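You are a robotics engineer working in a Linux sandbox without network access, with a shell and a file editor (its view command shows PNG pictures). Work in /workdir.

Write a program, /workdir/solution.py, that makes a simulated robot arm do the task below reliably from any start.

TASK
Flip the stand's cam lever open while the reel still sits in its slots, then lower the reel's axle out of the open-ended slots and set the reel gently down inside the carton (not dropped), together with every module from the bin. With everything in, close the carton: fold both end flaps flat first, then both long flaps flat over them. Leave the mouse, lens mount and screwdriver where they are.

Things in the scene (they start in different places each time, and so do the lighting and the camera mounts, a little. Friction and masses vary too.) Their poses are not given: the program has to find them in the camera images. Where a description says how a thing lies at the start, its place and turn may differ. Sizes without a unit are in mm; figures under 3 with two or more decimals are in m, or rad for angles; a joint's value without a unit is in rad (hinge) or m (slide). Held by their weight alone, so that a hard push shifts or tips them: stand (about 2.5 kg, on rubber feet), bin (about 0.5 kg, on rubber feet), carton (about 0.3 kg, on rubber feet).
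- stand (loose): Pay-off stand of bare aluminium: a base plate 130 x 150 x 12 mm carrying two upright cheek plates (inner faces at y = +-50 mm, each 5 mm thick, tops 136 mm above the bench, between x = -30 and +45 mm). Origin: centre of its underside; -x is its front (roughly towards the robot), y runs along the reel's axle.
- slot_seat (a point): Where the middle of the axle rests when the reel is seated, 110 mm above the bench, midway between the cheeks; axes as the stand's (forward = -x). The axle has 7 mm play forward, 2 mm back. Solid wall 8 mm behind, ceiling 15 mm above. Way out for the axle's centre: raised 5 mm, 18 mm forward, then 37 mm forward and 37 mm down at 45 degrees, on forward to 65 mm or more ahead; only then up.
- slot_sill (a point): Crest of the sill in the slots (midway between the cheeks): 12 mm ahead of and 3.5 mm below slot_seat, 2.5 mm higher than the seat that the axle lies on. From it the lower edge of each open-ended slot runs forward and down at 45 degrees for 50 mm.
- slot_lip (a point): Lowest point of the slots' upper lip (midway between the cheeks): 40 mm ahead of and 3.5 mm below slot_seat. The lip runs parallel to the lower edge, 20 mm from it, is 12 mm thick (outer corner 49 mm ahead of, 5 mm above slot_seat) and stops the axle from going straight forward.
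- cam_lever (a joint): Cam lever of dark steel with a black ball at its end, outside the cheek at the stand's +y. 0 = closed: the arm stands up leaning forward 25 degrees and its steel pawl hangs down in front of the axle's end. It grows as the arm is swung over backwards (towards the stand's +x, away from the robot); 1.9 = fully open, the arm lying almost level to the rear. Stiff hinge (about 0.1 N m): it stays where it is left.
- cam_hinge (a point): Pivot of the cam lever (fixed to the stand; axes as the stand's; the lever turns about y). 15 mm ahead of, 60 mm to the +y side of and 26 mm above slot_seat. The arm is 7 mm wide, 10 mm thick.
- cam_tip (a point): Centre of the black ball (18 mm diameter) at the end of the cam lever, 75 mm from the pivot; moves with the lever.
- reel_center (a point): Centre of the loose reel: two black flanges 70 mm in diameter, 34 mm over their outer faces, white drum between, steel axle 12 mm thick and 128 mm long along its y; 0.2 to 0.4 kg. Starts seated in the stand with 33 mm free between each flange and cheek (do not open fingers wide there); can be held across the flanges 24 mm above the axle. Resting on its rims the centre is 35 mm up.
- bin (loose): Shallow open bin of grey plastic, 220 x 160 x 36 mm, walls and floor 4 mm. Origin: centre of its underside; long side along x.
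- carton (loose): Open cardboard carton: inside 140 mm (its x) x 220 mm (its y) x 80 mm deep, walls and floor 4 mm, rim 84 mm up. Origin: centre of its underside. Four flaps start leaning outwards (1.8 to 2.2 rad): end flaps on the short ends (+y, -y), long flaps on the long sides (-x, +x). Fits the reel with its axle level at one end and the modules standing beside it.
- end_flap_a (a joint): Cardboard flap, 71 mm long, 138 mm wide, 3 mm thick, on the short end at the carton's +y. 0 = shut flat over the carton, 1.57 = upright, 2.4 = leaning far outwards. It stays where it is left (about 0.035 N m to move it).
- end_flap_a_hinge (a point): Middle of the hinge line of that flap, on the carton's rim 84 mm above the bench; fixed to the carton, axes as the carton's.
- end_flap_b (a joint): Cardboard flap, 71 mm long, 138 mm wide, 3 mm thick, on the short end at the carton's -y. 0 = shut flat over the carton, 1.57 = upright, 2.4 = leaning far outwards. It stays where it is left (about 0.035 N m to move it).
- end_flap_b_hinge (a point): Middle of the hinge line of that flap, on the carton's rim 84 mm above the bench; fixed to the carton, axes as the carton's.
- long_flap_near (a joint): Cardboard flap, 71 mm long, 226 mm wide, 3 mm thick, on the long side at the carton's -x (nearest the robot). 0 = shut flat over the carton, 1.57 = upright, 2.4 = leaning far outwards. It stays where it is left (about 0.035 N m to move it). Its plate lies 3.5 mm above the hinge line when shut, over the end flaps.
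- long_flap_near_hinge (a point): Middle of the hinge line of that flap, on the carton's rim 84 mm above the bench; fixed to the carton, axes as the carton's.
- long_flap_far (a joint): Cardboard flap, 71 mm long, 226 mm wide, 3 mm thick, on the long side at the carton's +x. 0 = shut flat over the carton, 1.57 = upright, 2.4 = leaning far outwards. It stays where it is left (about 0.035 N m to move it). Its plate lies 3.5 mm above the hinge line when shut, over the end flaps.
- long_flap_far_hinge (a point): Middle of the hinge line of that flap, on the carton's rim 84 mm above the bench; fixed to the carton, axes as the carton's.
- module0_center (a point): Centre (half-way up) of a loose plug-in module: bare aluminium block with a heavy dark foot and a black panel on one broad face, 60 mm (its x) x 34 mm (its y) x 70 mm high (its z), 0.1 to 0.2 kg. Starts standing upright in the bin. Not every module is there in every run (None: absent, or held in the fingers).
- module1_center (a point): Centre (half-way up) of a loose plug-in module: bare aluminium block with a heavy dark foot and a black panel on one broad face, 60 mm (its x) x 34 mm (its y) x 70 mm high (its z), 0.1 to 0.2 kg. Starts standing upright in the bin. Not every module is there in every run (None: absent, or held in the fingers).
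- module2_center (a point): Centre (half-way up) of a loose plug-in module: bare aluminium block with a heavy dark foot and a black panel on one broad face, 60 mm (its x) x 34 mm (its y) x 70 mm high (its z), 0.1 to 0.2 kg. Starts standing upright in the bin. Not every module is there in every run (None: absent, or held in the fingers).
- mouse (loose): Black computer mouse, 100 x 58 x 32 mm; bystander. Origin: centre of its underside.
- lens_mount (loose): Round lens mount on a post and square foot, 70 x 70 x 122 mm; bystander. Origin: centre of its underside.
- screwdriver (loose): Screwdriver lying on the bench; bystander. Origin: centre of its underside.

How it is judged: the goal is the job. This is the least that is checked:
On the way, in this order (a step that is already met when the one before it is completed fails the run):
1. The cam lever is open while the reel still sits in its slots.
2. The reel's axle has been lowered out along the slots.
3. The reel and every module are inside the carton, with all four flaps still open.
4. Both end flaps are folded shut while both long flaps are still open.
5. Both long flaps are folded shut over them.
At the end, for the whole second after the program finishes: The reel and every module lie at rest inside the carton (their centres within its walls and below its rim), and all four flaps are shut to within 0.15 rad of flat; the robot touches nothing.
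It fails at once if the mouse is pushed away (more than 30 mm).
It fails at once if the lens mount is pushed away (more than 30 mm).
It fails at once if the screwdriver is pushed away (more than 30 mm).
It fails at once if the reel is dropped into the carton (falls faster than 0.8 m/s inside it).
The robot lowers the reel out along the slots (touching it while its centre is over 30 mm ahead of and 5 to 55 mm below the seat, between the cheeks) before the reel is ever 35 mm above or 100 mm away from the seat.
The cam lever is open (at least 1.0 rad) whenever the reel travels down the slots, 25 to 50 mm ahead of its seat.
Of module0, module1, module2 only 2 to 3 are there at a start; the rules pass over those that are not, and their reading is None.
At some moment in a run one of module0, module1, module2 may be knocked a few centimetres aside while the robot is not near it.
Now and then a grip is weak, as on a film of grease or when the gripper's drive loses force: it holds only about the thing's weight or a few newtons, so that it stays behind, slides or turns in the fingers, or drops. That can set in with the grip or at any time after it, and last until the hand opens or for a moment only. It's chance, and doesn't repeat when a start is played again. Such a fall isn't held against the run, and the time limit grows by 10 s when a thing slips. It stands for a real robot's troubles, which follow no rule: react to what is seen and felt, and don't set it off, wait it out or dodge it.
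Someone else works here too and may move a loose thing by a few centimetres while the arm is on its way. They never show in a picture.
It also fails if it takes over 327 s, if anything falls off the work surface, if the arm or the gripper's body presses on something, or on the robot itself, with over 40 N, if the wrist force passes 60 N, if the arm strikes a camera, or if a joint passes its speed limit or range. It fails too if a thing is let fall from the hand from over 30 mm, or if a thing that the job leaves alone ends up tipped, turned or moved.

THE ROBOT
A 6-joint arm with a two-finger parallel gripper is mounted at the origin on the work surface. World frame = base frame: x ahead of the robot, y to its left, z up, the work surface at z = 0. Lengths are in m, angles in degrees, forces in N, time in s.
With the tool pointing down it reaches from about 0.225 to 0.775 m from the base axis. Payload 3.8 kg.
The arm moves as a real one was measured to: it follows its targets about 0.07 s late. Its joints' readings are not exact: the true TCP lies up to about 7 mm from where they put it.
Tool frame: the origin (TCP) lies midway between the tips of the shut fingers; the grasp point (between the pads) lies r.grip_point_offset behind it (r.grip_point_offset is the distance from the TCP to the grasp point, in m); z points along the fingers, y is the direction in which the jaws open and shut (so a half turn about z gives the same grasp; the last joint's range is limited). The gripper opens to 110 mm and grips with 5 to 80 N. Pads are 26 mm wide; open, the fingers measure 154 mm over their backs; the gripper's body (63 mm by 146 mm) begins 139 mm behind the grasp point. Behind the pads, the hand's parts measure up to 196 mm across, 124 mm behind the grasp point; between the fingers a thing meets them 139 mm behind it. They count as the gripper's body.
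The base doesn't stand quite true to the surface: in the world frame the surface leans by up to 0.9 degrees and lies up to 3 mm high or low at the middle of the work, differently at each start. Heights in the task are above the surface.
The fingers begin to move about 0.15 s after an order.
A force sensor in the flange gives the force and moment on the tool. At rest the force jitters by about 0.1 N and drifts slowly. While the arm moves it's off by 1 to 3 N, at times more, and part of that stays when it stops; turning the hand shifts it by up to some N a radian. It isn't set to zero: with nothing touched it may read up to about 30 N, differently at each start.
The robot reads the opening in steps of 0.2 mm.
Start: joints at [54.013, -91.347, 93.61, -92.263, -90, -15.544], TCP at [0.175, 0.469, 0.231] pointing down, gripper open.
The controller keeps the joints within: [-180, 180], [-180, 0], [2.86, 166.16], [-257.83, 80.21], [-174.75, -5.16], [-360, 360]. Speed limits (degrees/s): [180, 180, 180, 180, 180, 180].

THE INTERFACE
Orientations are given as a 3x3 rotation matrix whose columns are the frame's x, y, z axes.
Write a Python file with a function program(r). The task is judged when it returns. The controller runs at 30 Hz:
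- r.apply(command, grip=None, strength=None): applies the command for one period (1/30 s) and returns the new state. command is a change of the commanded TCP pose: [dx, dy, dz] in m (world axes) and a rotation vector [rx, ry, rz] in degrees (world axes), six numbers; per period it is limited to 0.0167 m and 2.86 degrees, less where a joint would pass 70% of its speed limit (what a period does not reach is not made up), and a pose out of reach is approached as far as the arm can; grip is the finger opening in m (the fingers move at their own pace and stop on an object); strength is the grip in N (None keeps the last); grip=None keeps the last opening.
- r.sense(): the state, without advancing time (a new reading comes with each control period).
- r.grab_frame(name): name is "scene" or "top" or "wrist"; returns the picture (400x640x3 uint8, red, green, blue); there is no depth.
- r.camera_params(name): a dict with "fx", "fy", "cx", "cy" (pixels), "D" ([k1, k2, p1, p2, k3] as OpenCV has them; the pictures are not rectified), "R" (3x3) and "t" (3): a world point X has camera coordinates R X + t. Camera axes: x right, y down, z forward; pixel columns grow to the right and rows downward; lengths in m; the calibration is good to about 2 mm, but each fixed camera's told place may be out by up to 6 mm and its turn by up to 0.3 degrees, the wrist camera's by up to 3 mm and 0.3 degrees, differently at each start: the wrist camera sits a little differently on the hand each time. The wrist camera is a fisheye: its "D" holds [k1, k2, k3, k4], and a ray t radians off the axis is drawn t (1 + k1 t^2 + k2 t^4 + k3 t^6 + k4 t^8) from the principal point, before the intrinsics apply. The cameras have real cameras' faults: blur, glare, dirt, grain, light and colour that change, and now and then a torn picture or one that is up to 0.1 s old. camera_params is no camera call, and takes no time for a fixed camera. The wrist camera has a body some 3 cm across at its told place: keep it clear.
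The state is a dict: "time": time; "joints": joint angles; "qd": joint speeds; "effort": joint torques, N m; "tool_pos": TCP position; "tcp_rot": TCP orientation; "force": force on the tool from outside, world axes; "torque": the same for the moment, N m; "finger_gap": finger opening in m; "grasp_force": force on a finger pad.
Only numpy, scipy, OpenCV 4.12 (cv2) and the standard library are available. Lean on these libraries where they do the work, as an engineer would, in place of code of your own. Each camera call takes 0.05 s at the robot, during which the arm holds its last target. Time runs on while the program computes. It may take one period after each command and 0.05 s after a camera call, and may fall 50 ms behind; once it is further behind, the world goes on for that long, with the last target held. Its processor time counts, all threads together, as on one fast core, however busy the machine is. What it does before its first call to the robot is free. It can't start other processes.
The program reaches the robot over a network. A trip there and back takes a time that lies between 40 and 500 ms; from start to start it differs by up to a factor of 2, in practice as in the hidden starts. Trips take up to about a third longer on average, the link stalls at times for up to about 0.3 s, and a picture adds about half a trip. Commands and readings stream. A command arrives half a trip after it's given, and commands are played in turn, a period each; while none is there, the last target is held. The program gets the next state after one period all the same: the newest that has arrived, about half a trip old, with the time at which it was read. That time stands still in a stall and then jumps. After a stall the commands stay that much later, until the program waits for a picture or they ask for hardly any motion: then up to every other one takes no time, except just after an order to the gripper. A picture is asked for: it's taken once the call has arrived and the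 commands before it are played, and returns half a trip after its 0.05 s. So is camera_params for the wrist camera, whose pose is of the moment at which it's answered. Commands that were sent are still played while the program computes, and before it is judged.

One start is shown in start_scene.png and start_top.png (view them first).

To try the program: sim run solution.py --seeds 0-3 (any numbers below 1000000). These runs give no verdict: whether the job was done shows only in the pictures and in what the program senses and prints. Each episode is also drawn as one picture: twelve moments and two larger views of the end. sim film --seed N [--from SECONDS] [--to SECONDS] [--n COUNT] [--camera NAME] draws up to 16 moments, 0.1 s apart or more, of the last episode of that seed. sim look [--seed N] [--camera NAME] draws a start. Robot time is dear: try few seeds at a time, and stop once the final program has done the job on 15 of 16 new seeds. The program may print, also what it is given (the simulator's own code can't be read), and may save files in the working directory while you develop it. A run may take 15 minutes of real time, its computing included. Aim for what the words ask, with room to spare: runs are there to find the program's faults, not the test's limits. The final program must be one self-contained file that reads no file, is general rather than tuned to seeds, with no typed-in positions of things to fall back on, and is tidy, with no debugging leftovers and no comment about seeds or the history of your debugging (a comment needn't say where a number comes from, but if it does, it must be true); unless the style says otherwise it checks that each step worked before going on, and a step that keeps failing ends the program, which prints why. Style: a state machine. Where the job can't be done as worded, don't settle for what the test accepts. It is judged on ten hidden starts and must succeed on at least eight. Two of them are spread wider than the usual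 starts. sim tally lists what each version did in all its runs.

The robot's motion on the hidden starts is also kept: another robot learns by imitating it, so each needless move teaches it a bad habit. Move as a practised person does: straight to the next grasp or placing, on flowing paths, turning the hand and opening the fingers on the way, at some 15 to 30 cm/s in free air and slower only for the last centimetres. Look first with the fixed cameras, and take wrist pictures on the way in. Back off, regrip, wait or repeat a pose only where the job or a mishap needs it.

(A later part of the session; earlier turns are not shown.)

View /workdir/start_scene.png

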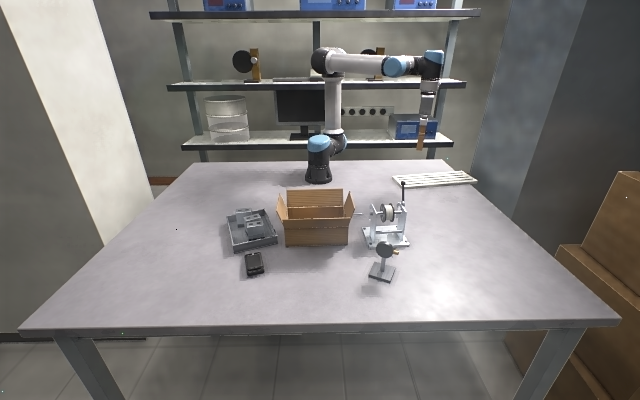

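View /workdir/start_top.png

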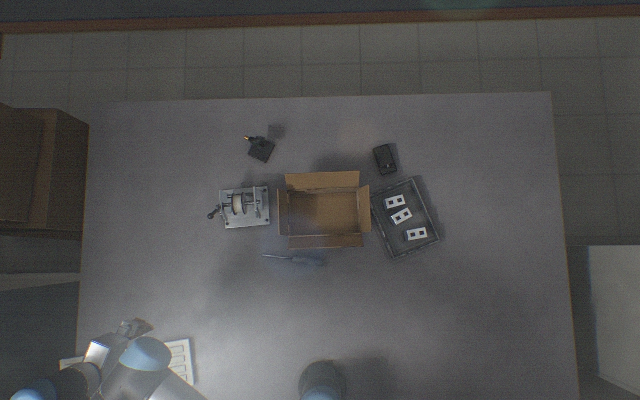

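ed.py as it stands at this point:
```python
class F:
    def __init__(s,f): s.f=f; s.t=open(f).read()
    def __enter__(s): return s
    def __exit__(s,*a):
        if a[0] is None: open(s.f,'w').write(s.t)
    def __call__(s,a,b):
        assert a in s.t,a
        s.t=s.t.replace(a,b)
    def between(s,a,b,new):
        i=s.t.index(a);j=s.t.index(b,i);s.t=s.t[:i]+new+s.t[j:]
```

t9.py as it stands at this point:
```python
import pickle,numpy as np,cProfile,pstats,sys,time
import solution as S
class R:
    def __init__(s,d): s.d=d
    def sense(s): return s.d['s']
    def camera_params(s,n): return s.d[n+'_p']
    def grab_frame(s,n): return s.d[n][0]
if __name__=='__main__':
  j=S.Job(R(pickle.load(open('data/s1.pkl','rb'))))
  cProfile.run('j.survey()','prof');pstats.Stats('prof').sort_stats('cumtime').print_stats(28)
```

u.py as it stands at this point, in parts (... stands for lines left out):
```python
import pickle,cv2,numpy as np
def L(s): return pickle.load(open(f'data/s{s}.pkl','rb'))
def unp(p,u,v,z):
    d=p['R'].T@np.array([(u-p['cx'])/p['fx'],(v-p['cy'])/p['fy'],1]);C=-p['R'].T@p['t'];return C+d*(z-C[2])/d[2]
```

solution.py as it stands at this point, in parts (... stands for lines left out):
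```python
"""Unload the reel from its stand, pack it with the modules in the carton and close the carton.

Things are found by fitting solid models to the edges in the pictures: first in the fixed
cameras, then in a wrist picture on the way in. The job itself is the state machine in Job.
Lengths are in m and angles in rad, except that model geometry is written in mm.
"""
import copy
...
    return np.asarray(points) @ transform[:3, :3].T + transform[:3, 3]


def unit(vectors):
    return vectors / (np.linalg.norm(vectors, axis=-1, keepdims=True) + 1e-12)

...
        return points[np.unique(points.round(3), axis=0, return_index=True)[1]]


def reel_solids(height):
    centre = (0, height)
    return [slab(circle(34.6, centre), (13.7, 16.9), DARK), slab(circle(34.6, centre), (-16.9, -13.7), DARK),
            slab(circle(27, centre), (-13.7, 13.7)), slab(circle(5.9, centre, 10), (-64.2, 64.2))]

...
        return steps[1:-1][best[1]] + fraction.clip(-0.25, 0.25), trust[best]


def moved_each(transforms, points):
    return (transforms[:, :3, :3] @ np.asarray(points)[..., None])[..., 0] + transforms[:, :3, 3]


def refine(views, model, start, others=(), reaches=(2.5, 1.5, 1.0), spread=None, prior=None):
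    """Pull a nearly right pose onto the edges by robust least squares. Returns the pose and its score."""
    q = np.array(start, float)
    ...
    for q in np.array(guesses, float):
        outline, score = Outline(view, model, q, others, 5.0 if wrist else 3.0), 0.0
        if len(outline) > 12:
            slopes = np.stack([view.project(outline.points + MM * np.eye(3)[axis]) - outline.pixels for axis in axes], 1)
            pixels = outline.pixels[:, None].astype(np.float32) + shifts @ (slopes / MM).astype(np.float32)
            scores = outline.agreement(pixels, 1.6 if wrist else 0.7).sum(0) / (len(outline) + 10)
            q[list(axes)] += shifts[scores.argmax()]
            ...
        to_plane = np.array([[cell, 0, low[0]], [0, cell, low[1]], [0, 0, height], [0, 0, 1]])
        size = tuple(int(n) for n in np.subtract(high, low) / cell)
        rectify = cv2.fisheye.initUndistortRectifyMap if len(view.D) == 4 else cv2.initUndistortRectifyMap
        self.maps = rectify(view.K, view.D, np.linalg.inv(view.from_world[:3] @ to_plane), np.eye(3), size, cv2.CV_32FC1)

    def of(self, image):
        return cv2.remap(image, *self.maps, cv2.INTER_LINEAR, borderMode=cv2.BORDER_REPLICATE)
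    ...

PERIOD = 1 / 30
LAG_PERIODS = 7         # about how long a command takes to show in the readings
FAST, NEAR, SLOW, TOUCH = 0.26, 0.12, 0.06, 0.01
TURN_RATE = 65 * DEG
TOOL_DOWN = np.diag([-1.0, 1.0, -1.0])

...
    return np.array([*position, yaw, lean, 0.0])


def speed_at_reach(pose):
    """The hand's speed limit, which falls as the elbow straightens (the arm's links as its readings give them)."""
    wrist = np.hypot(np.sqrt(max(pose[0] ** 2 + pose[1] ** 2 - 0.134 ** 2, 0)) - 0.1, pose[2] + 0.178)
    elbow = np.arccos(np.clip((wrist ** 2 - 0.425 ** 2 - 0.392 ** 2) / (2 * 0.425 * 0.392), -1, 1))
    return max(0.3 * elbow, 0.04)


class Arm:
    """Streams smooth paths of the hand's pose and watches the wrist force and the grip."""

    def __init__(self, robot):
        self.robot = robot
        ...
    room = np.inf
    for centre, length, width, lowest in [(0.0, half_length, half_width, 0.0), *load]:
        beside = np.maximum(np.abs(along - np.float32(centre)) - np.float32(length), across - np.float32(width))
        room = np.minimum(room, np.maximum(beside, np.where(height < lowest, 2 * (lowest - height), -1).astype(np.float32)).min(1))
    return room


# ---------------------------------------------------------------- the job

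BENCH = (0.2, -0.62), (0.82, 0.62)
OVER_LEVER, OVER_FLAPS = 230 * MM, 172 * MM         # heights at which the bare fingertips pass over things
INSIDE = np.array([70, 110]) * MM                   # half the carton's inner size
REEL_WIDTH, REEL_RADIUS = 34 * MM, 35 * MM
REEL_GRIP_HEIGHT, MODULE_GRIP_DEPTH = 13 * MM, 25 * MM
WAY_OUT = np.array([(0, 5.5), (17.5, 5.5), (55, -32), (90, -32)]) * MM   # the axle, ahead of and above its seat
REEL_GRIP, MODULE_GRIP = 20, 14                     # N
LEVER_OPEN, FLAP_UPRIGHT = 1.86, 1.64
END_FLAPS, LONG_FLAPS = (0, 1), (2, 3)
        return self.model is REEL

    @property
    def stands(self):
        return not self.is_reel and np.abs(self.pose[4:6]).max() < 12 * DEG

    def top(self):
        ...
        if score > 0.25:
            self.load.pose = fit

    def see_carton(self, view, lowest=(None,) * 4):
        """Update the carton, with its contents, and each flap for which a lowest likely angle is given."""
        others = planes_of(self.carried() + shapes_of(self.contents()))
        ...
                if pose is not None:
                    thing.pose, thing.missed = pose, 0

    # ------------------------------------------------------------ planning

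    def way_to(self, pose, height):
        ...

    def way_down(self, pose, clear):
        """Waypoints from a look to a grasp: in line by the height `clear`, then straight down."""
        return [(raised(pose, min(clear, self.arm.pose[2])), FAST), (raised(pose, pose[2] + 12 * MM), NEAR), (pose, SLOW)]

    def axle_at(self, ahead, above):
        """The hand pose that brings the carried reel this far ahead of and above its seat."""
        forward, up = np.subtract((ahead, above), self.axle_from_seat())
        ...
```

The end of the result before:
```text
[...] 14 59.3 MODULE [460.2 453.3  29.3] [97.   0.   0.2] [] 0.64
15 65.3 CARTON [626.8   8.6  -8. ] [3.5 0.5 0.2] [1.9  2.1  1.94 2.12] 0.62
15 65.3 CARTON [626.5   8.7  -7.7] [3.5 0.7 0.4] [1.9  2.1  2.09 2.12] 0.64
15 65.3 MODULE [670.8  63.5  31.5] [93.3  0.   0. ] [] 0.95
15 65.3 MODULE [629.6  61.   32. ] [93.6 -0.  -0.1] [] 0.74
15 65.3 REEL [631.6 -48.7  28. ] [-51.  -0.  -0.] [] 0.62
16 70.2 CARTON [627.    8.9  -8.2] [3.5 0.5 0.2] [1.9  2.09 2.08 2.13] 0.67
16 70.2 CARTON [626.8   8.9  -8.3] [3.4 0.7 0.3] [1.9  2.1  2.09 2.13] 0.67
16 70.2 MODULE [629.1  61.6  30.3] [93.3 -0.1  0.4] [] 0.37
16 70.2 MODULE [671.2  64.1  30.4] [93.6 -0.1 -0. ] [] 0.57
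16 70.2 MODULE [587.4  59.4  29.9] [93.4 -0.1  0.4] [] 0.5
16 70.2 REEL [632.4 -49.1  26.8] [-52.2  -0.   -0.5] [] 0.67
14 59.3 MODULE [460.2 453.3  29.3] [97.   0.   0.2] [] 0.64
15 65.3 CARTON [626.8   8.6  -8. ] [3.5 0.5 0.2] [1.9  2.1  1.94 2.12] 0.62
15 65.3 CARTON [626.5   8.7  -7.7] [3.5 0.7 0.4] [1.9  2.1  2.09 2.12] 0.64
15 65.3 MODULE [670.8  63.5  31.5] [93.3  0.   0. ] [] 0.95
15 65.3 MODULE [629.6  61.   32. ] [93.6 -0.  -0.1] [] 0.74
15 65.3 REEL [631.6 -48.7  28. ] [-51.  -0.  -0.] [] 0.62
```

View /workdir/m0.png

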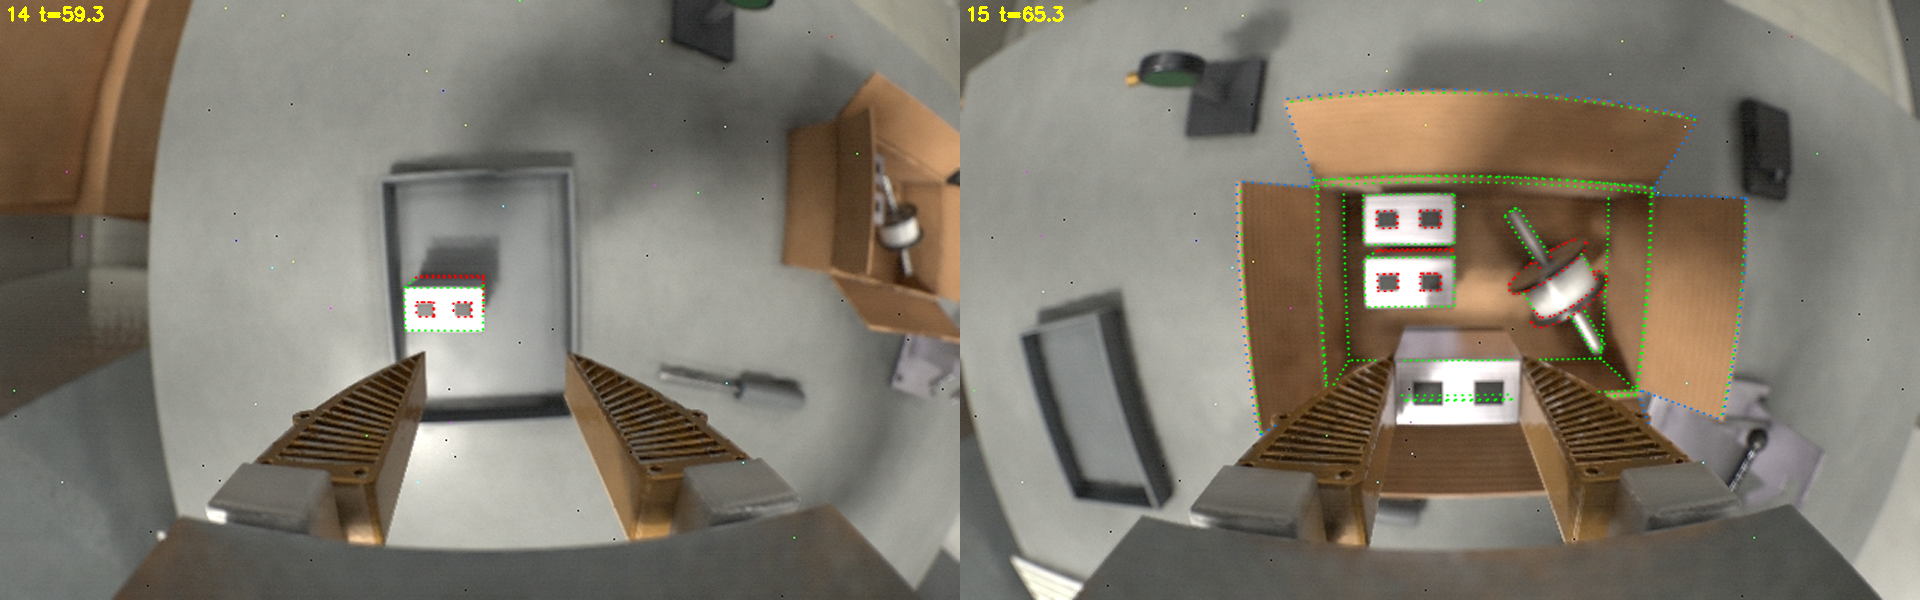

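```bash
cd /workdir && sim tally | tail -3; sed -n '330,$p' p3_job.py; awk 'length>120{print FILENAME": "FNR": "length}' p1_vision.py p2_arm.py p3_job.py; python3 -m pyflakes solution.py
```

```text
version 12, dev.py: 6 runs, on seeds 24-25,27-28,30-31; peak wrist force 67 N, highest fall 70 mm, largest shift of a thing to be left alone 0 mm
version 13, dev.py: 4 runs, on seeds 33-35,39; peak wrist force 20 N, highest fall 0 mm, largest shift of a thing to be left alone 0 mm
The program as it stands hasn't run.

        The reel goes askew at the end by the stand and the modules abreast at the other, far side first.
        """
        parts = [moved(pose_frame(self.load.pose), solid.vertices) for solid in self.load.model.solids]
        load = [((p[:, 0].max() + p[:, 0].min()) / 2, np.ptp(p[:, 0]) / 2, np.abs(p[:, 1]).max(), p[:, 2].min())
                for p in (parts[1:] if self.load.is_reel else [np.concatenate(parts)])]
        flaps = self.carton[6:]
        flaps = np.where(flaps > 1.55, np.maximum(flaps, 1.85), flaps)      # an upright flap gives way to the fingers
        points = ridges_of([(CARTON, np.r_[np.zeros(6), flaps])]
                           + [(t.model, relative(self.carton, t.pose)) for t in self.contents()])
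        points = points[points[:, 2] > 3 * FLOOR]
        reel_end = np.sign(relative(self.carton, self.stand)[1])
        side = np.copysign(1, self.arm.pose[3] - self.carton[3])
        if self.load.is_reel:
            yaws, wanted, pull = [55 * DEG * side], 11 * MM, np.array([0, reel_end])
        else:
            wanted = (8.5 if self.module_count() >= 3 else 14) * MM
            yaws, pull = [0, 90 * DEG * side], np.array([0.7, -reel_end])

        def best(xs, ys, turns):
            hands = np.array([(x, y, FLOOR + self.hang(), a, 0, 0) for x in xs for y in ys for a in turns])
            room = clearance(hands, self.arm.held_width + 8 * MM, points, load)
            merit = 40 * np.minimum(room, wanted) + 0.1 * room + hands[:, :2] @ pull - 0.03 * np.abs(hands[:, 3])
            return hands[merit.argmax()], room[merit.argmax()]

        fine = np.arange(-6, 7) * MM
        for turns in (yaws, np.arange(-90, 91, 15) * DEG):      # at any angle only where it is tight
            coarse, _ = best(np.arange(-48, 49, 4) * MM, np.arange(-84, 85, 8) * MM, turns)
            place, room = best(coarse[0] + fine, coarse[1] + fine, [coarse[3]])
            if room > 4 * MM:
                break
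        return place, room

    def next_step(self):
        return self.take_thing if self.to_pack() else self.check_contents

    # ------------------------------------------------------------ states: the stand

    def survey(self):
        """Find the carton, the stand, the bin and the modules with the fixed cameras."""
        top, scene = self.fixed_view("top", 2), self.fixed_view("scene")
        plan = Plan(top, *BENCH, 60 * MM)
        guess = [*plan.spots(top.brownness, 0.2, 1)[0], 0, 0, 0, 0, 2, 2, 2, 2]
        carton = search(top, CARTON, turned(guess, np.arange(-21, 22, 7)), 70 * MM)[0][0]
        for flap in range(4):
            carton = scan_joint([top], CARTON, carton, flap, 1.7, 2.4)
        self.carton, carton_score = refine([top, scene], CARTON, carton)
        bench, others = self.carton[2], CARTON.planes(self.carton)

        def best(model, joints, turns, places):
            guesses = [search(top, model, turned([*p, bench, 0, 0, 0, *joints], turns), 60 * MM)[0] for p in places]
            return refine([top, scene], model, max(guesses, key=lambda guess: guess[1])[0], others)

        spots = [p for p in plan.spots(edge_strength(top), 0.12, 8) if np.linalg.norm(p - self.carton[:2]) > 0.15]
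        self.stand, stand_score = best(LOADED_STAND, [0.08], np.arange(-24, 25, 8), spots)
        spots = [p for p in spots if np.linalg.norm(p - self.stand[:2]) > 0.15]
        self.bin, bin_score = best(BIN, [], np.arange(-42, 43, 7), spots[:3])
        self.bin[2] = bench
        self.things = [Thing(MODULE, q, False) for q in standing_modules(top, self.bin, 0.14, bench, others)[:3]]
        if carton_score < 0.35 or stand_score < 0.2 or bin_score < 0.25 or not self.things:
            self.trouble("finding the carton, the stand and the bin with its modules")
            return self.survey
        self.first_top = top
        self.calibrate_wrist()
        return self.open_lever

    def open_lever(self):
        """Pinch the ball and swing the lever over; the look for the reel then shows whether it is open."""
        look = absolute(self.stand, np.array([-70 * MM, 50 * MM, OVER_LEVER + 4 * MM, 0, 0, 0]))
        self.arm.follow(self.way_to(look, look[2]), grip=46 * MM)
        view = self.wrist_view()
        stand = track(view, LOADED_STAND, self.stand, half=60 * MM, least=0.35)
        if stand is None:
            self.trouble("seeing the stand")
            return self.open_lever
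        stand = scan_joint([view], LOADED_STAND, stand, 0, -0.1, 2.0)
        self.stand = refine([view], LOADED_STAND, stand, reaches=(1.5, 1))[0]

        pinch = self.ball_grasp(self.stand[6])
        self.arm.follow([(raised(pinch, pinch[2] + 28 * MM), NEAR), (pinch, NEAR)], blend=0.4, limit=10)
        try:
            if abs(self.arm.work_fingers(0.0, 10) - 18 * MM) < 5 * MM:
                swing = np.linspace(self.stand[6], LEVER_OPEN, 16)
                self.arm.follow([(self.ball_grasp(angle), 0.11) for angle in swing], blend=0.3, limit=14)
                self.stand[6] = LEVER_OPEN
        finally:
            self.arm.work_fingers(30 * MM)
        return self.take_reel

    def take_reel(self):
        """Check the lever, then grip the reel across its flanges."""
        height = OVER_FLAPS + 5 * MM if self.stand[6] > 1.7 else OVER_LEVER
        look = absolute(self.stand, np.array([-8 * MM, 0, height, 0, 0, 0]))
        opening = REEL_WIDTH + 18 * MM
        self.arm.follow(self.way_to(look, look[2]), grip=opening, after=25 * MM)
        view = self.wrist_view()
        stand = track(view, LOADED_STAND, self.stand, least=0.3)
        if stand is None:
            self.trouble("seeing the stand")
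            return self.take_reel
        self.stand = scan_joint([view], LOADED_STAND, stand, 0, -0.1, 2.0)
        if self.stand[6] < 1.5:
            self.trouble("opening the lever")
            return self.open_lever
        reel = self.seated_reel(view)
        if reel is None:
            self.trouble("seeing the reel in its seat")
            return self.take_reel

        grasp = hand_pose(reel[:3] + REEL_GRIP_HEIGHT * UP, self.stand[3])
        self.arm.follow(self.way_down(grasp, reel[2] + 45 * MM), blend=0.4, limit=10)
        if not self.arm.grasp(REEL_WIDTH, REEL_GRIP):
            self.arm.release(opening)
            self.trouble("gripping the reel")
            return self.take_reel
        self.load = Thing(REEL, np.r_[-REEL_GRIP_HEIGHT * UP, 0, 0, 0])
        self.carton[2] = self.stand[2]          # the wrist camera knows the bench's height best
        return self.lower_out

    def seated_reel(self, view):
        seat, cheeks = absolute(self.stand, np.r_[SEAT, 0, 0, 0]), STAND.planes(self.stand)
        guess = search(view, REEL, [seat], 7 * MM, cheeks)[0][0]
        reel, score = refine([view], REEL, guess, cheeks, spread=[0.004, 0.004, 0.0003, 0.01, 1e-4, 0.005])
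        return reel if score > 0.3 else None

    def lower_out(self):
        """Lead the axle over the sill and down the middle of the slots, stopping at any contact."""
        weak = self.arm.follow(self.way_along(WAY_OUT), blend=0.2, limit=8,
                               until=lambda: self.arm.state["grasp_force"] < REEL_GRIP / 2)
        return self.rest_reel if weak else self.stow

    def rest_reel(self):
        """The grip is failing: rest the reel in its seat or, once over the sill, on the bench, to grip it anew."""
        self.trouble("getting a firm grip on the reel")
        if self.axle_from_seat()[0] < 10 * MM:
            self.arm.follow([(self.axle_at(0, MM), SLOW)], blend=0.2, limit=8)
            return self.leave_reel_seated()
        self.set_down(self.way_along(WAY_OUT[:-1]), self.axle_at(0.1, REEL_RADIUS - SEAT[2]))
        return self.take_thing

    def leave_reel_seated(self):
        self.arm.release(REEL_WIDTH + 18 * MM)
        self.load = None
        return self.take_reel

    def check_slots(self):
        """After a contact, see where the axle really is; grip anew if it still lies in its seat."""
        view = self.wrist_view()
        self.see_load(view)
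        stand = track(view, STAND, self.stand, planes_of(self.carried()), 15 * MM, 0.35, (-3, 0, 3))
        self.stand = self.stand if stand is None else stand
        ahead, above = self.axle_from_seat()
        return self.leave_reel_seated() if ahead < 8 * MM and above < 3 * MM else self.lower_out

    # ------------------------------------------------------------ states: packing

    def take_thing(self):
        """Come in just over the next thing, look, and grip it."""
        thing, hand, _, opening = self.choose_grasp()
        if self.overhanging_flap(hand, opening) is not None:
            return self.raise_flap
        inside = self.in_carton(thing.pose)
        look = raised(hand, max(thing.top(), self.carton[2] + 74 * MM) + (55 if inside else 32) * MM)
        if thing.missed or not thing.stands:
            look = self.overview(thing.pose, hand[3])
        self.arm.follow(self.way_over(look), grip=opening, after=np.linalg.norm(look[:3] - self.arm.pose[:3]) / 2)
        view = self.wrist_view()
        if inside:
            self.see_carton(view)
        self.see_things(view, thing.pose, 0.14)
        if thing.missed > 1:
            self.things.remove(thing)
            self.lost = thing
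            return self.find_lost
        if not self.to_pack():
            return self.check_contents
        thing, hand, width, opening = self.choose_grasp()
        if thing.missed or np.linalg.norm(hand[:2] - self.arm.pose[:2]) > 0.16:
            self.trouble("seeing the next thing where it was", 8)
            return self.take_thing
        if self.overhanging_flap(hand, opening) is not None:
            return self.raise_flap

        clear = max(look[2] - 10 * MM if look[2] < self.carton[2] + OVER_FLAPS else self.carton[2] + 0.16, hand[2] + 20 * MM)
        self.arm.follow(self.way_down(hand, clear), blend=0.4, limit=10, grip=opening)
        if not self.arm.grasp(width, REEL_GRIP if thing.is_reel else MODULE_GRIP):
            self.arm.release(opening)
            self.trouble("gripping a thing", 6)
            return self.take_thing
        self.things.remove(thing)
        self.load, self.picked_at = thing, hand
        thing.pose, thing.repack = relative(hand, thing.pose), False
        if thing.is_reel:
            thing.pose[3:] = 0
        return self.stow

    def raise_flap(self):
        """Push upright a flap that hangs over the next thing."""
        self.trouble("reaching a thing under a flap")
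        _, hand, _, opening = self.choose_grasp()
        flap = self.overhanging_flap(hand, opening)
        if flap is not None:
            self.arm.follow(self.way_to_fold(flap, FLAP_UPRIGHT), blend=0.3, limit=16, grip=0.0, after=30 * MM)
            self.carton[6 + flap] = FLAP_UPRIGHT
        return self.take_thing

    def overview(self, pose, yaw):
        """A hand pose above the flaps from which the wrist camera sees a place past the fingers."""
        place = pose[:2] - 70 * MM * np.array([np.cos(yaw), np.sin(yaw)])
        place *= np.clip(np.linalg.norm(place), 0.26, 0.76) / np.linalg.norm(place)
        return hand_pose([*place, self.carton[2] + OVER_FLAPS + 8 * MM + self.hang()], yaw)

    def stow(self):
        """Bring the load in over the rim, look, and set it down by feel."""
        place, _ = self.choose_place()
        hover = np.r_[0.45 * place[:2], RIM + 16 * MM + self.hang(), place[3], 0, 0]
        hover[0] -= 15 * MM * any(not thing.is_reel for thing in self.contents())
        hover = absolute(self.carton, hover)
        if self.view_blocked:
            hover = self.overview(self.carton, self.carton[3])
        self.arm.follow(self.way_over(hover))
        view = self.wrist_view()
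        self.see_load(view)
        seen = self.see_carton(view, [1.5] * 4 if self.troubles else [None] * 4)
        if seen:
            self.see_things(view, self.carton, 0.12)
        self.view_blocked = not seen or any(thing.missed == 1 and not thing.is_reel for thing in self.contents())
        if self.view_blocked:
            self.trouble("seeing into the carton", 6)
            return self.stow
        place, room = self.choose_place()
        if room < (2 * MM if self.displaced() else -MM):
            return self.make_room
        target = absolute(self.carton, place)
        lined_up = raised(target, min(self.arm.pose[2] - 4 * MM, target[2] + 0.17))
        self.set_down([(lined_up, NEAR * 1.5)], target)
        self.things[-1].placed_at = relative(self.carton, self.things[-1].pose)
        return self.next_step()

    def set_down(self, path, target):
        """Lower the load onto the floor, easing the grip so that it gives on touching, and let go."""
        path = path + [(raised(target, target[2] + 22 * MM), NEAR), (raised(target, target[2] + 4 * MM), SLOW)]
        easing = np.linalg.norm(path[-2][0][:3] - self.arm.pose[:3])
        if not self.arm.touch_down(path, 30 * MM, 20 * MM, blend=0.4, after=easing, strength=8 if self.load.is_reel else 6):
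            self.trouble("feeling the floor")
        thing, self.load = self.load, None
        thing.pose = absolute(target, thing.pose)
        self.things.append(thing)
        self.arm.release(self.arm.held_width + 8 * MM)

    def make_room(self):
        """Put the load back where it came from, so that whatever has shifted in the carton can be packed anew."""
        self.trouble("finding room in the carton")
        if self.picked_at is None or self.in_carton(self.picked_at) or self.displaced() is None:
            raise Stuck("there is no room left in the carton")
        self.displaced().repack = True
        self.set_down(self.way_over(raised(self.picked_at, self.picked_at[2] + 80 * MM)), self.picked_at)
        return self.take_thing

    def find_lost(self):
        """Look for the lost thing where it fell, then wherever the top camera shows something new."""
        thing, rests = self.lost, REEL_RESTS if self.lost.is_reel else MODULE_RESTS
        for place in self.likely_places(thing):
            look = self.overview(place, self.carton[3])
            look[2] += 25 * MM
            self.arm.follow(self.way_to(look, look[2]), grip=0.11, after=0.09)
            view = self.wrist_view()
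            if thing.is_reel and np.linalg.norm(place[:2] - self.stand[:2]) < 0.15:
                stand = track(view, STAND, self.stand, least=0.35)
                self.stand = self.stand if stand is None else stand
                if self.seated_reel(view) is not None:
                    self.lost = None
                    return self.take_reel
            if self.in_carton(place, 0.15):
                self.see_carton(view, [1.0] * 4)
            if np.linalg.norm(place[:2] - self.bin[:2]) < 0.25:
                found = track(view, BIN, self.bin, planes_of([(CARTON, self.carton)] + shapes_of(self.things)), least=0.35)
                self.bin = self.bin if found is None else raised(found, self.carton[2])
            found = self.search_view(view, rests, place)
            if found is not None:
                thing.model, thing.pose = found
                thing.missed, thing.confirmed, thing.placed_at, self.lost = 0, True, None, None
                self.things.append(thing)
                more = any(not self.in_carton(t.pose) for t in self.things)
                free = max(grasp[-1] for grasp in self.grasps(thing)) > -2 * MM
                thing.repack = self.in_carton(thing.pose) and more and free
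                return self.next_step()
            if not thing.confirmed:
                self.lost = None
                return self.next_step()
        self.trouble("finding a lost thing", 3)
        return self.find_lost

    def likely_places(self, thing):
        yield thing.pose[:2]
        if thing.is_reel and np.linalg.norm(thing.pose[:2] - self.stand[:2]) < 0.15:
            yield moved(pose_frame(self.stand), [-0.24, 0, 0])[:2]
        aside = hand_pose([0.2, np.copysign(0.42, -thing.pose[1]), 0.25], self.carton[3] - np.copysign(0.5, thing.pose[1]))
        self.arm.follow(self.way_to(aside, aside[2]))
        top = self.fixed_view("top", 2)
        new = edge_strength(top) - cv2.dilate(edge_strength(self.first_top), np.ones((3, 3)))
        for place in Plan(top, (0.1, -0.7), (0.85, 0.7), 40 * MM).spots(new.clip(0), 0.07, 6):
            known = any(np.linalg.norm(place - t.pose[:2]) < 30 * MM for t in self.things)
            if not known and 0.2 < np.linalg.norm(place) < 0.82 and np.linalg.norm(place - aside[:2]) > 0.3:
                yield place

    def search_view(self, view, rests, place):
        """The model and pose of a thing in the view that is none of the known ones, or None."""
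        others = planes_of([(CARTON, self.carton), (STAND, self.stand)] + shapes_of(self.things))

        def is_taken(pose):
            in_stand = np.linalg.norm(pose[:2] - self.stand[:2]) < 80 * MM
            return in_stand or any(np.linalg.norm(t.pose[:3] - pose[:3]) < 28 * MM for t in self.things)

        if rests is MODULE_RESTS:
            found = standing_modules(view, place, 0.14, self.carton[2], CARTON.planes(self.carton))
            fresh = [q for q in found if not is_taken(q)]
            if fresh:
                return MODULE, min(fresh, key=lambda q: np.linalg.norm(q[:2] - place))
        floors = [FLOOR] + [FLOOR + 70 * MM] * (self.in_carton(place, 0.05) and bool(self.contents()))
        for floor in floors:
            found = find_fallen(view, rests, place, self.carton[2] + floor, others, is_taken)
            if found is not None and found[0] > 0.44:
                return found[1:]
        return None

    # ------------------------------------------------------------ states: closing

    def look_at_flaps(self, lowest):
        """Rise over the carton, shutting the fingers, and look at it. Returns the view."""
        look = absolute(self.carton, np.array([-45 * MM, 0, OVER_FLAPS + 6 * MM, 0, 0, 0]))
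        self.arm.follow(self.way_to(look, look[2] - 6 * MM), grip=0.0, strength=20, after=70 * MM)
        while True:
            view = self.wrist_view()
            if self.see_carton(view, lowest):
                return view
            self.trouble("seeing the carton")

    def check_contents(self):
        """Before closing: everything is in and below the rim, and no module is left in the bin."""
        view = self.look_at_flaps([1.0] * 4)
        self.see_things(view, self.carton, 0.12)
        for thing in self.contents():
            if thing.missed and not thing.is_reel:
                self.things.remove(thing)
                found = self.search_view(view, MODULE_RESTS, self.carton[:2])
                thing.model, thing.pose = found or (thing.model, thing.pose)
                self.things.append(thing)
        if self.module_count() < 3 and not self.troubles["emptying the bin"]:
            left = standing_modules(self.fixed_view("top"), self.bin, 0.14, self.carton[2], CARTON.planes(self.carton))
            for pose in [q for q in left if not self.in_carton(q)][:1]:
                self.trouble("emptying the bin")
                self.things.append(Thing(MODULE, pose, False))
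        if self.to_pack():
            self.trouble("getting everything in below the rim")
            return self.take_thing
        return self.fold_end_flaps

    def way_to_fold(self, flap, end):
        """Waypoints that bring shut fingers down behind a flap and sweep it about its hinge to the end angle."""
        hinge, start = pose_frame(self.carton) @ FLAP_FRAMES[flap], self.carton[6 + flap]
        face, radius = (FLAP_PLANE[flap] + 1.5) * MM, 56 * MM
        overlap = np.clip(FLAP_LENGTH * np.sin(start) - 46 * MM, 9 * MM, 14 * MM)
        # The long flaps meet the fingers' edges, the end flaps their sloping backs.
        lead, slope = (PAD_HALF_WIDTH * MM, 0.0) if flap in LONG_FLAPS else (2 * MM, 0.4)

        def touching(angle, distance, along, lower=0.0, gap=0.0):
            inward = distance * np.cos(angle) - face * np.sin(angle) - lead - slope * lower - gap
            return hand_pose(moved(hinge, [along, inward, distance * np.sin(angle) + face * np.cos(angle) - lower]),
                             self.carton[3])

        if start > 1.3:
            entries = [(along, touching(start, FLAP_LENGTH, along, overlap, gap))
                       for gap in (9 * MM, 5 * MM) for along in np.array([0, 25, -25, 48, -48]) * MM]
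            room = [clearance([entry], 0.0, STAND.ridges(self.stand))[0] for _, entry in entries]
            along, entry = entries[np.argmax(np.minimum(room, 7 * MM))]
        else:
            along, entry = 0.0, touching(start + 0.25, radius, 0.0)
        path = self.way_to(raised(entry, entry[2] + 22 * MM), self.carton[2] + OVER_FLAPS) + [(entry, NEAR)]
        upright = max(end, np.pi / 2)
        path += [(touching(angle, FLAP_LENGTH, along, overlap), NEAR) for angle in np.arange(start, upright, -0.15)]
        if end > np.pi / 2:
            return path + [(touching(end, FLAP_LENGTH, along, overlap), NEAR)]
        path += [(touching(angle, radius, along), 1.2 * NEAR) for angle in np.arange(1.35, 0.3, -0.15) if angle < start + 0.2]
        return path + [(touching(end, radius, along), SLOW)]

    def fold(self, flap):
        """Sweep a flap over and press it flat."""
        if self.arm.touch_down(self.way_to_fold(flap, 0.09), 4 * MM, 12 * MM, blend=0.3, limit=16):
            self.pressed.add(flap)
        self.carton[6 + flap] = 0.0

    def unshut(self, flaps):
        """Those of the flaps that were not both felt and seen to be flat, nearest first."""
        def distance(flap):
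            return np.linalg.norm(moved(pose_frame(self.carton), FLAP_FRAMES[flap][:3, 3]) - self.arm.pose[:3])

        return sorted((flap for flap in flaps if flap not in self.pressed or self.carton[6 + flap] > 0.45), key=distance)

    def fold_end_flaps(self):
        for flap in self.unshut(END_FLAPS):
            self.fold(flap)
        return self.check_end_flaps

    def check_end_flaps(self):
        self.look_at_flaps([0, 0, None, None])
        if self.unshut(END_FLAPS):
            self.trouble("folding the end flaps")
            return self.fold_end_flaps
        return self.fold_long_flaps

    def fold_long_flaps(self):
        for flap in self.unshut(LONG_FLAPS):
            self.fold(flap)
        return self.check_long_flaps

    def check_long_flaps(self):
        self.look_at_flaps([None, None, 0, 0])
        if self.unshut(LONG_FLAPS):
            self.trouble("folding the long flaps")
            return self.fold_long_flaps
        return None


def program(r):
    try:
        Job(r).run()
        print("Done: the carton is packed and closed.")
    except Stuck as reason:
        print(f"Stopped: {reason}.")
p1_vision.py: 400: 121
p1_vision.py: 447: 121
p2_arm.py: 188: 131
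p3_job.py: 262: 122
p3_job.py: 513: 125
p3_job.py: 573: 124
p3_job.py: 606: 123
p3_job.py: 627: 123
p3_job.py: 713: 126
p3_job.py: 727: 121
```

```bash
cd /workdir && python3 - <<'P'
from ed import F
with F('p1_vision.py') as r:
    r('''            slopes = np.stack([view.project(outline.points + MM * np.eye(3)[axis]) - outline.pixels for axis in axes], 1)
''','''            slopes = np.stack([view.project(outline.points + step) - outline.pixels
                               for step in MM * np.eye(3)[list(axes)]], 1)
''')
    r('''        self.maps = rectify(view.K, view.D, np.linalg.inv(view.from_world[:3] @ to_plane), np.eye(3), size, cv2.CV_32FC1)
''','''        from_rays = np.linalg.inv(view.from_world[:3] @ to_plane)
        self.maps = rectify(view.K, view.D, from_rays, np.eye(3), size, cv2.CV_32FC1)
''')
    r('''def reel_solids(height):
''','''def reel_solids(height):
    """Two flanges, the drum and the axle, at the sizes at which their edges show."""
''')
    i=r.t.index('def moved_each');j=r.t.index('def refine');blk=r.t[i:j];r.t=r.t[:i]+r.t[j:]
    r('def unit(vectors)',blk+'def unit(vectors)')
with F('p2_arm.py') as r:
    r.between('def speed_at_reach','class Arm','''def speed_at_reach(pose):
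    """The hand's speed limit, which falls as the elbow straightens."""
    upper_arm, forearm, wrist_aside, wrist_behind, wrist_above = 0.425, 0.392, 0.134, 0.1, 0.178
    out = np.sqrt(max(pose[0] ** 2 + pose[1] ** 2 - wrist_aside ** 2, 0)) - wrist_behind
    span = np.hypot(out, pose[2] + wrist_above)
    elbow = np.arccos(np.clip((span ** 2 - upper_arm ** 2 - forearm ** 2) / (2 * upper_arm * forearm), -1, 1))
    return max(0.3 * elbow, 0.04)


''')
    r('''        room = np.minimum(room, np.maximum(beside, np.where(height < lowest, 2 * (lowest - height), -1).astype(np.float32)).min(1))
''','''        below = np.where(height < lowest, 2 * (lowest - height), -1).astype(np.float32)
        room = np.minimum(room, np.maximum(beside, below).min(1))
''')
    r('FAST, NEAR, SLOW, TOUCH = 0.26, 0.12, 0.06, 0.01\n','FAST, NEAR, SLOW, TOUCH = 0.26, 0.12, 0.06, 0.01        # m/s\n')
with F('p3_job.py') as r:
    r('BENCH = (0.2, -0.62), (0.82, 0.62)\n','BENCH = (0.2, -0.62), (0.82, 0.62)                  # corners of the area that is searched\n')
    r('''        return [(raised(pose, min(clear, self.arm.pose[2])), FAST), (raised(pose, pose[2] + 12 * MM), NEAR), (pose, SLOW)]
''','''        in_line = raised(pose, min(clear, self.arm.pose[2]))
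        return [(in_line, FAST), (raised(pose, pose[2] + 12 * MM), NEAR), (pose, SLOW)]
''')
    r('''        clear = max(look[2] - 10 * MM if look[2] < self.carton[2] + OVER_FLAPS else self.carton[2] + 0.16, hand[2] + 20 * MM)
''','''        clear = max(min(look[2], self.carton[2] + OVER_FLAPS) - 10 * MM, hand[2] + 20 * MM)
''')
    r('''        if not self.arm.touch_down(path, 30 * MM, 20 * MM, blend=0.4, after=easing, strength=8 if self.load.is_reel else 6):
''','''        eased = 0.4 * self.load.grip
        if not self.arm.touch_down(path, 30 * MM, 20 * MM, blend=0.4, after=easing, strength=eased):
''')
    r('REEL_GRIP, MODULE_GRIP = 20, 14 ','REEL_GRIP, MODULE_GRIP = 20, 15 ')
    r('REEL_GRIP if thing.is_reel else MODULE_GRIP):','thing.grip):')
    r('''    @property
    def stands(self):''','''    @property
    def grip(self):
        return REEL_GRIP if self.is_reel else MODULE_GRIP

    @property
    def stands(self):''')
    r('''                self.stand[6] = LEVER_OPEN
''','''                if self.arm.state["finger_gap"] > 12 * MM:
                    self.stand[6] = LEVER_OPEN
''')
    r('''            if self.in_carton(place, 0.15):
                self.see_carton(view, [1.0] * 4)
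            if np.linalg.norm(place[:2] - self.bin[:2]) < 0.25:
                found = track(view, BIN, self.bin, planes_of([(CARTON, self.carton)] + shapes_of(self.things)), least=0.35)
                self.bin = self.bin if found is None else raised(found, self.carton[2])
''','''            if self.in_carton(place, 0.15):
                self.see_carton(view, [1.0] * 4)
            if np.linalg.norm(place[:2] - self.bin[:2]) < 0.25:
                self.see_bin(view)
''')
    r('''                stand = track(view, STAND, self.stand, least=0.35)
                self.stand = self.stand if stand is None else stand
''','''                self.see_stand(view)
''')
    r('''        stand = track(view, STAND, self.stand, planes_of(self.carried()), 15 * MM, 0.35, (-3, 0, 3))
        self.stand = self.stand if stand is None else stand
''','''        self.see_stand(view)
''')
    r('''    def see_carton(self, view,''','''    def see_stand(self, view):
        stand = track(view, STAND, self.stand, planes_of(self.carried()), 15 * MM, 0.35, (-3, 0, 3))
        if stand is not None:
            self.stand = stand

    def see_bin(self, view):
        pose = track(view, BIN, self.bin, planes_of([(CARTON, self.carton)] + shapes_of(self.things)), least=0.35)
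        if pose is not None:
            self.bin = raised(pose, self.carton[2])

    def see_carton(self, view,''')
    r('''    def likely_places(self, thing):
''','''    def likely_places(self, thing):
        """Yield places to search; after the nearest, the arm moves aside to let the top camera see the bench."""
''')
    r('''        aside = hand_pose([0.2, np.copysign(0.42, -thing.pose[1]), 0.25], self.carton[3] - np.copysign(0.5, thing.pose[1]))
''','''        side = np.copysign(1, -thing.pose[1])
        aside = hand_pose([0.2, 0.42 * side, 0.25], self.carton[3] + 0.5 * side)
''')
    r('''        path += [(touching(angle, radius, along), 1.2 * NEAR) for angle in np.arange(1.35, 0.3, -0.15) if angle < start + 0.2]
''','''        path += [(touching(angle, radius, along), 1.2 * NEAR)
                 for angle in np.arange(1.35, 0.3, -0.15) if angle < start + 0.2]
''')
    r('''        return sorted((flap for flap in flaps if flap not in self.pressed or self.carton[6 + flap] > 0.45), key=distance)
''','''        return sorted((k for k in flaps if k not in self.pressed or self.carton[6 + k] > 0.45), key=distance)
''')
    # keep helpers apart from the states
    def move(start,end,before):
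        i=r.t.index(start);j=r.t.index(end,i);blk=r.t[i:j];r.t=r.t[:i]+r.t[j:];r(before,blk+before)
    move('    def overview(','    def stow(','    def axle_at(')
    move('    def seated_reel(','    def lower_out(','    def see_stand(')
    move('    def search_view(','    # ------------------------------------------------------------ states: closing','    # ------------------------------------------------------------ planning')
    move('    def way_to_fold(','    def fold(self','    def next_step(')
    r('''    def leave_reel_seated(self):
''','''    def leave_reel_seated(self):
        """Let go of the reel in its seat."""
''')
    r('return self.leave_reel_seated()\n','return self.leave_reel_seated\n')
    r('self.leave_reel_seated() if','self.leave_reel_seated if')
with F('p1_vision.py') as r:
    r('''the state machine in Job.
''','''the state machine in Job:

    survey -> open_lever -> take_reel -> lower_out -> stow -> (take_thing -> stow, for each module)
    -> check_contents -> fold_end_flaps -> check_end_flaps -> fold_long_flaps -> check_long_flaps

Mishaps lead through check_slots, rest_reel, leave_reel_seated, raise_flap, make_room or find_lost.
''')
P
cat p1_vision.py p2_arm.py p3_job.py > solution.py; awk 'length>120{print FNR": "length}' solution.py; wc -l solution.py
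python3 - <<'P'
import pickle,numpy as np
import solution as S
from t9 import R
rf=S.refine;log=[]
def refine(v,m,*a,**k):
    q,s=rf(v,m,*a,**k);log.append((m,s));return q,s
S.refine=refine
sp=S.Plan.spots;L=[]
def spots(self,*a): o=sp(self,*a);L.append(o);return o
S.Plan.spots=spots
rows=[]
for s in range(40):
    log.clear();L.clear();j=S.Job(R(pickle.load(open(f'data/s{s}.pkl','rb'))));j.survey()
    o=[p for p in L[1] if np.linalg.norm(p-j.carton[:2])>.15];ds=[np.linalg.norm(p-j.stand[:2]) for p in o]
    o=[p for p in o if np.linalg.norm(p-j.stand[:2])>.15];db=[np.linalg.norm(p-j.bin[:2]) for p in o]
    rows.append([log[0][1],log[1][1],log[2][1],np.abs(L[0][0]-j.carton[:2]).max(),np.argmin(ds),min(ds),np.argmin(db),min(db),np.degrees(j.bin[3]),*j.bin[:2]])
rows=np.array(rows);np.set_printoptions(precision=3,suppress=True,linewidth=200)
print('cart stand bin cartoff srank soff brank boff byaw');print(np.sort(rows,0)[[0,1,2,20,-3,-2,-1]])
P
```

```text
1508 solution.py
cart stand bin cartoff srank soff brank boff byaw
[[  0.546   0.313   0.287   0.002   0.      0.001   0.      0.009 -30.079   0.384  -0.45 ]
 [  0.556   0.334   0.34    0.008   0.      0.001   0.      0.019 -26.247   0.386  -0.428]
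 [  0.575   0.348   0.351   0.008   0.      0.003   0.      0.019 -23.207   0.401  -0.396]
 [  0.655   0.457   0.576   0.015   0.      0.008   0.      0.032   1.926   0.459   0.258]
 [  0.702   0.534   0.706   0.041   2.      0.02    2.      0.048  25.61    0.559   0.411]
 [  0.709   0.539   0.713   0.041   2.      0.024   3.      0.048  28.677   0.601   0.423]
 [  0.734   0.555   0.735   0.056   2.      0.025   3.      0.052  30.115   0.606   0.437]]
```

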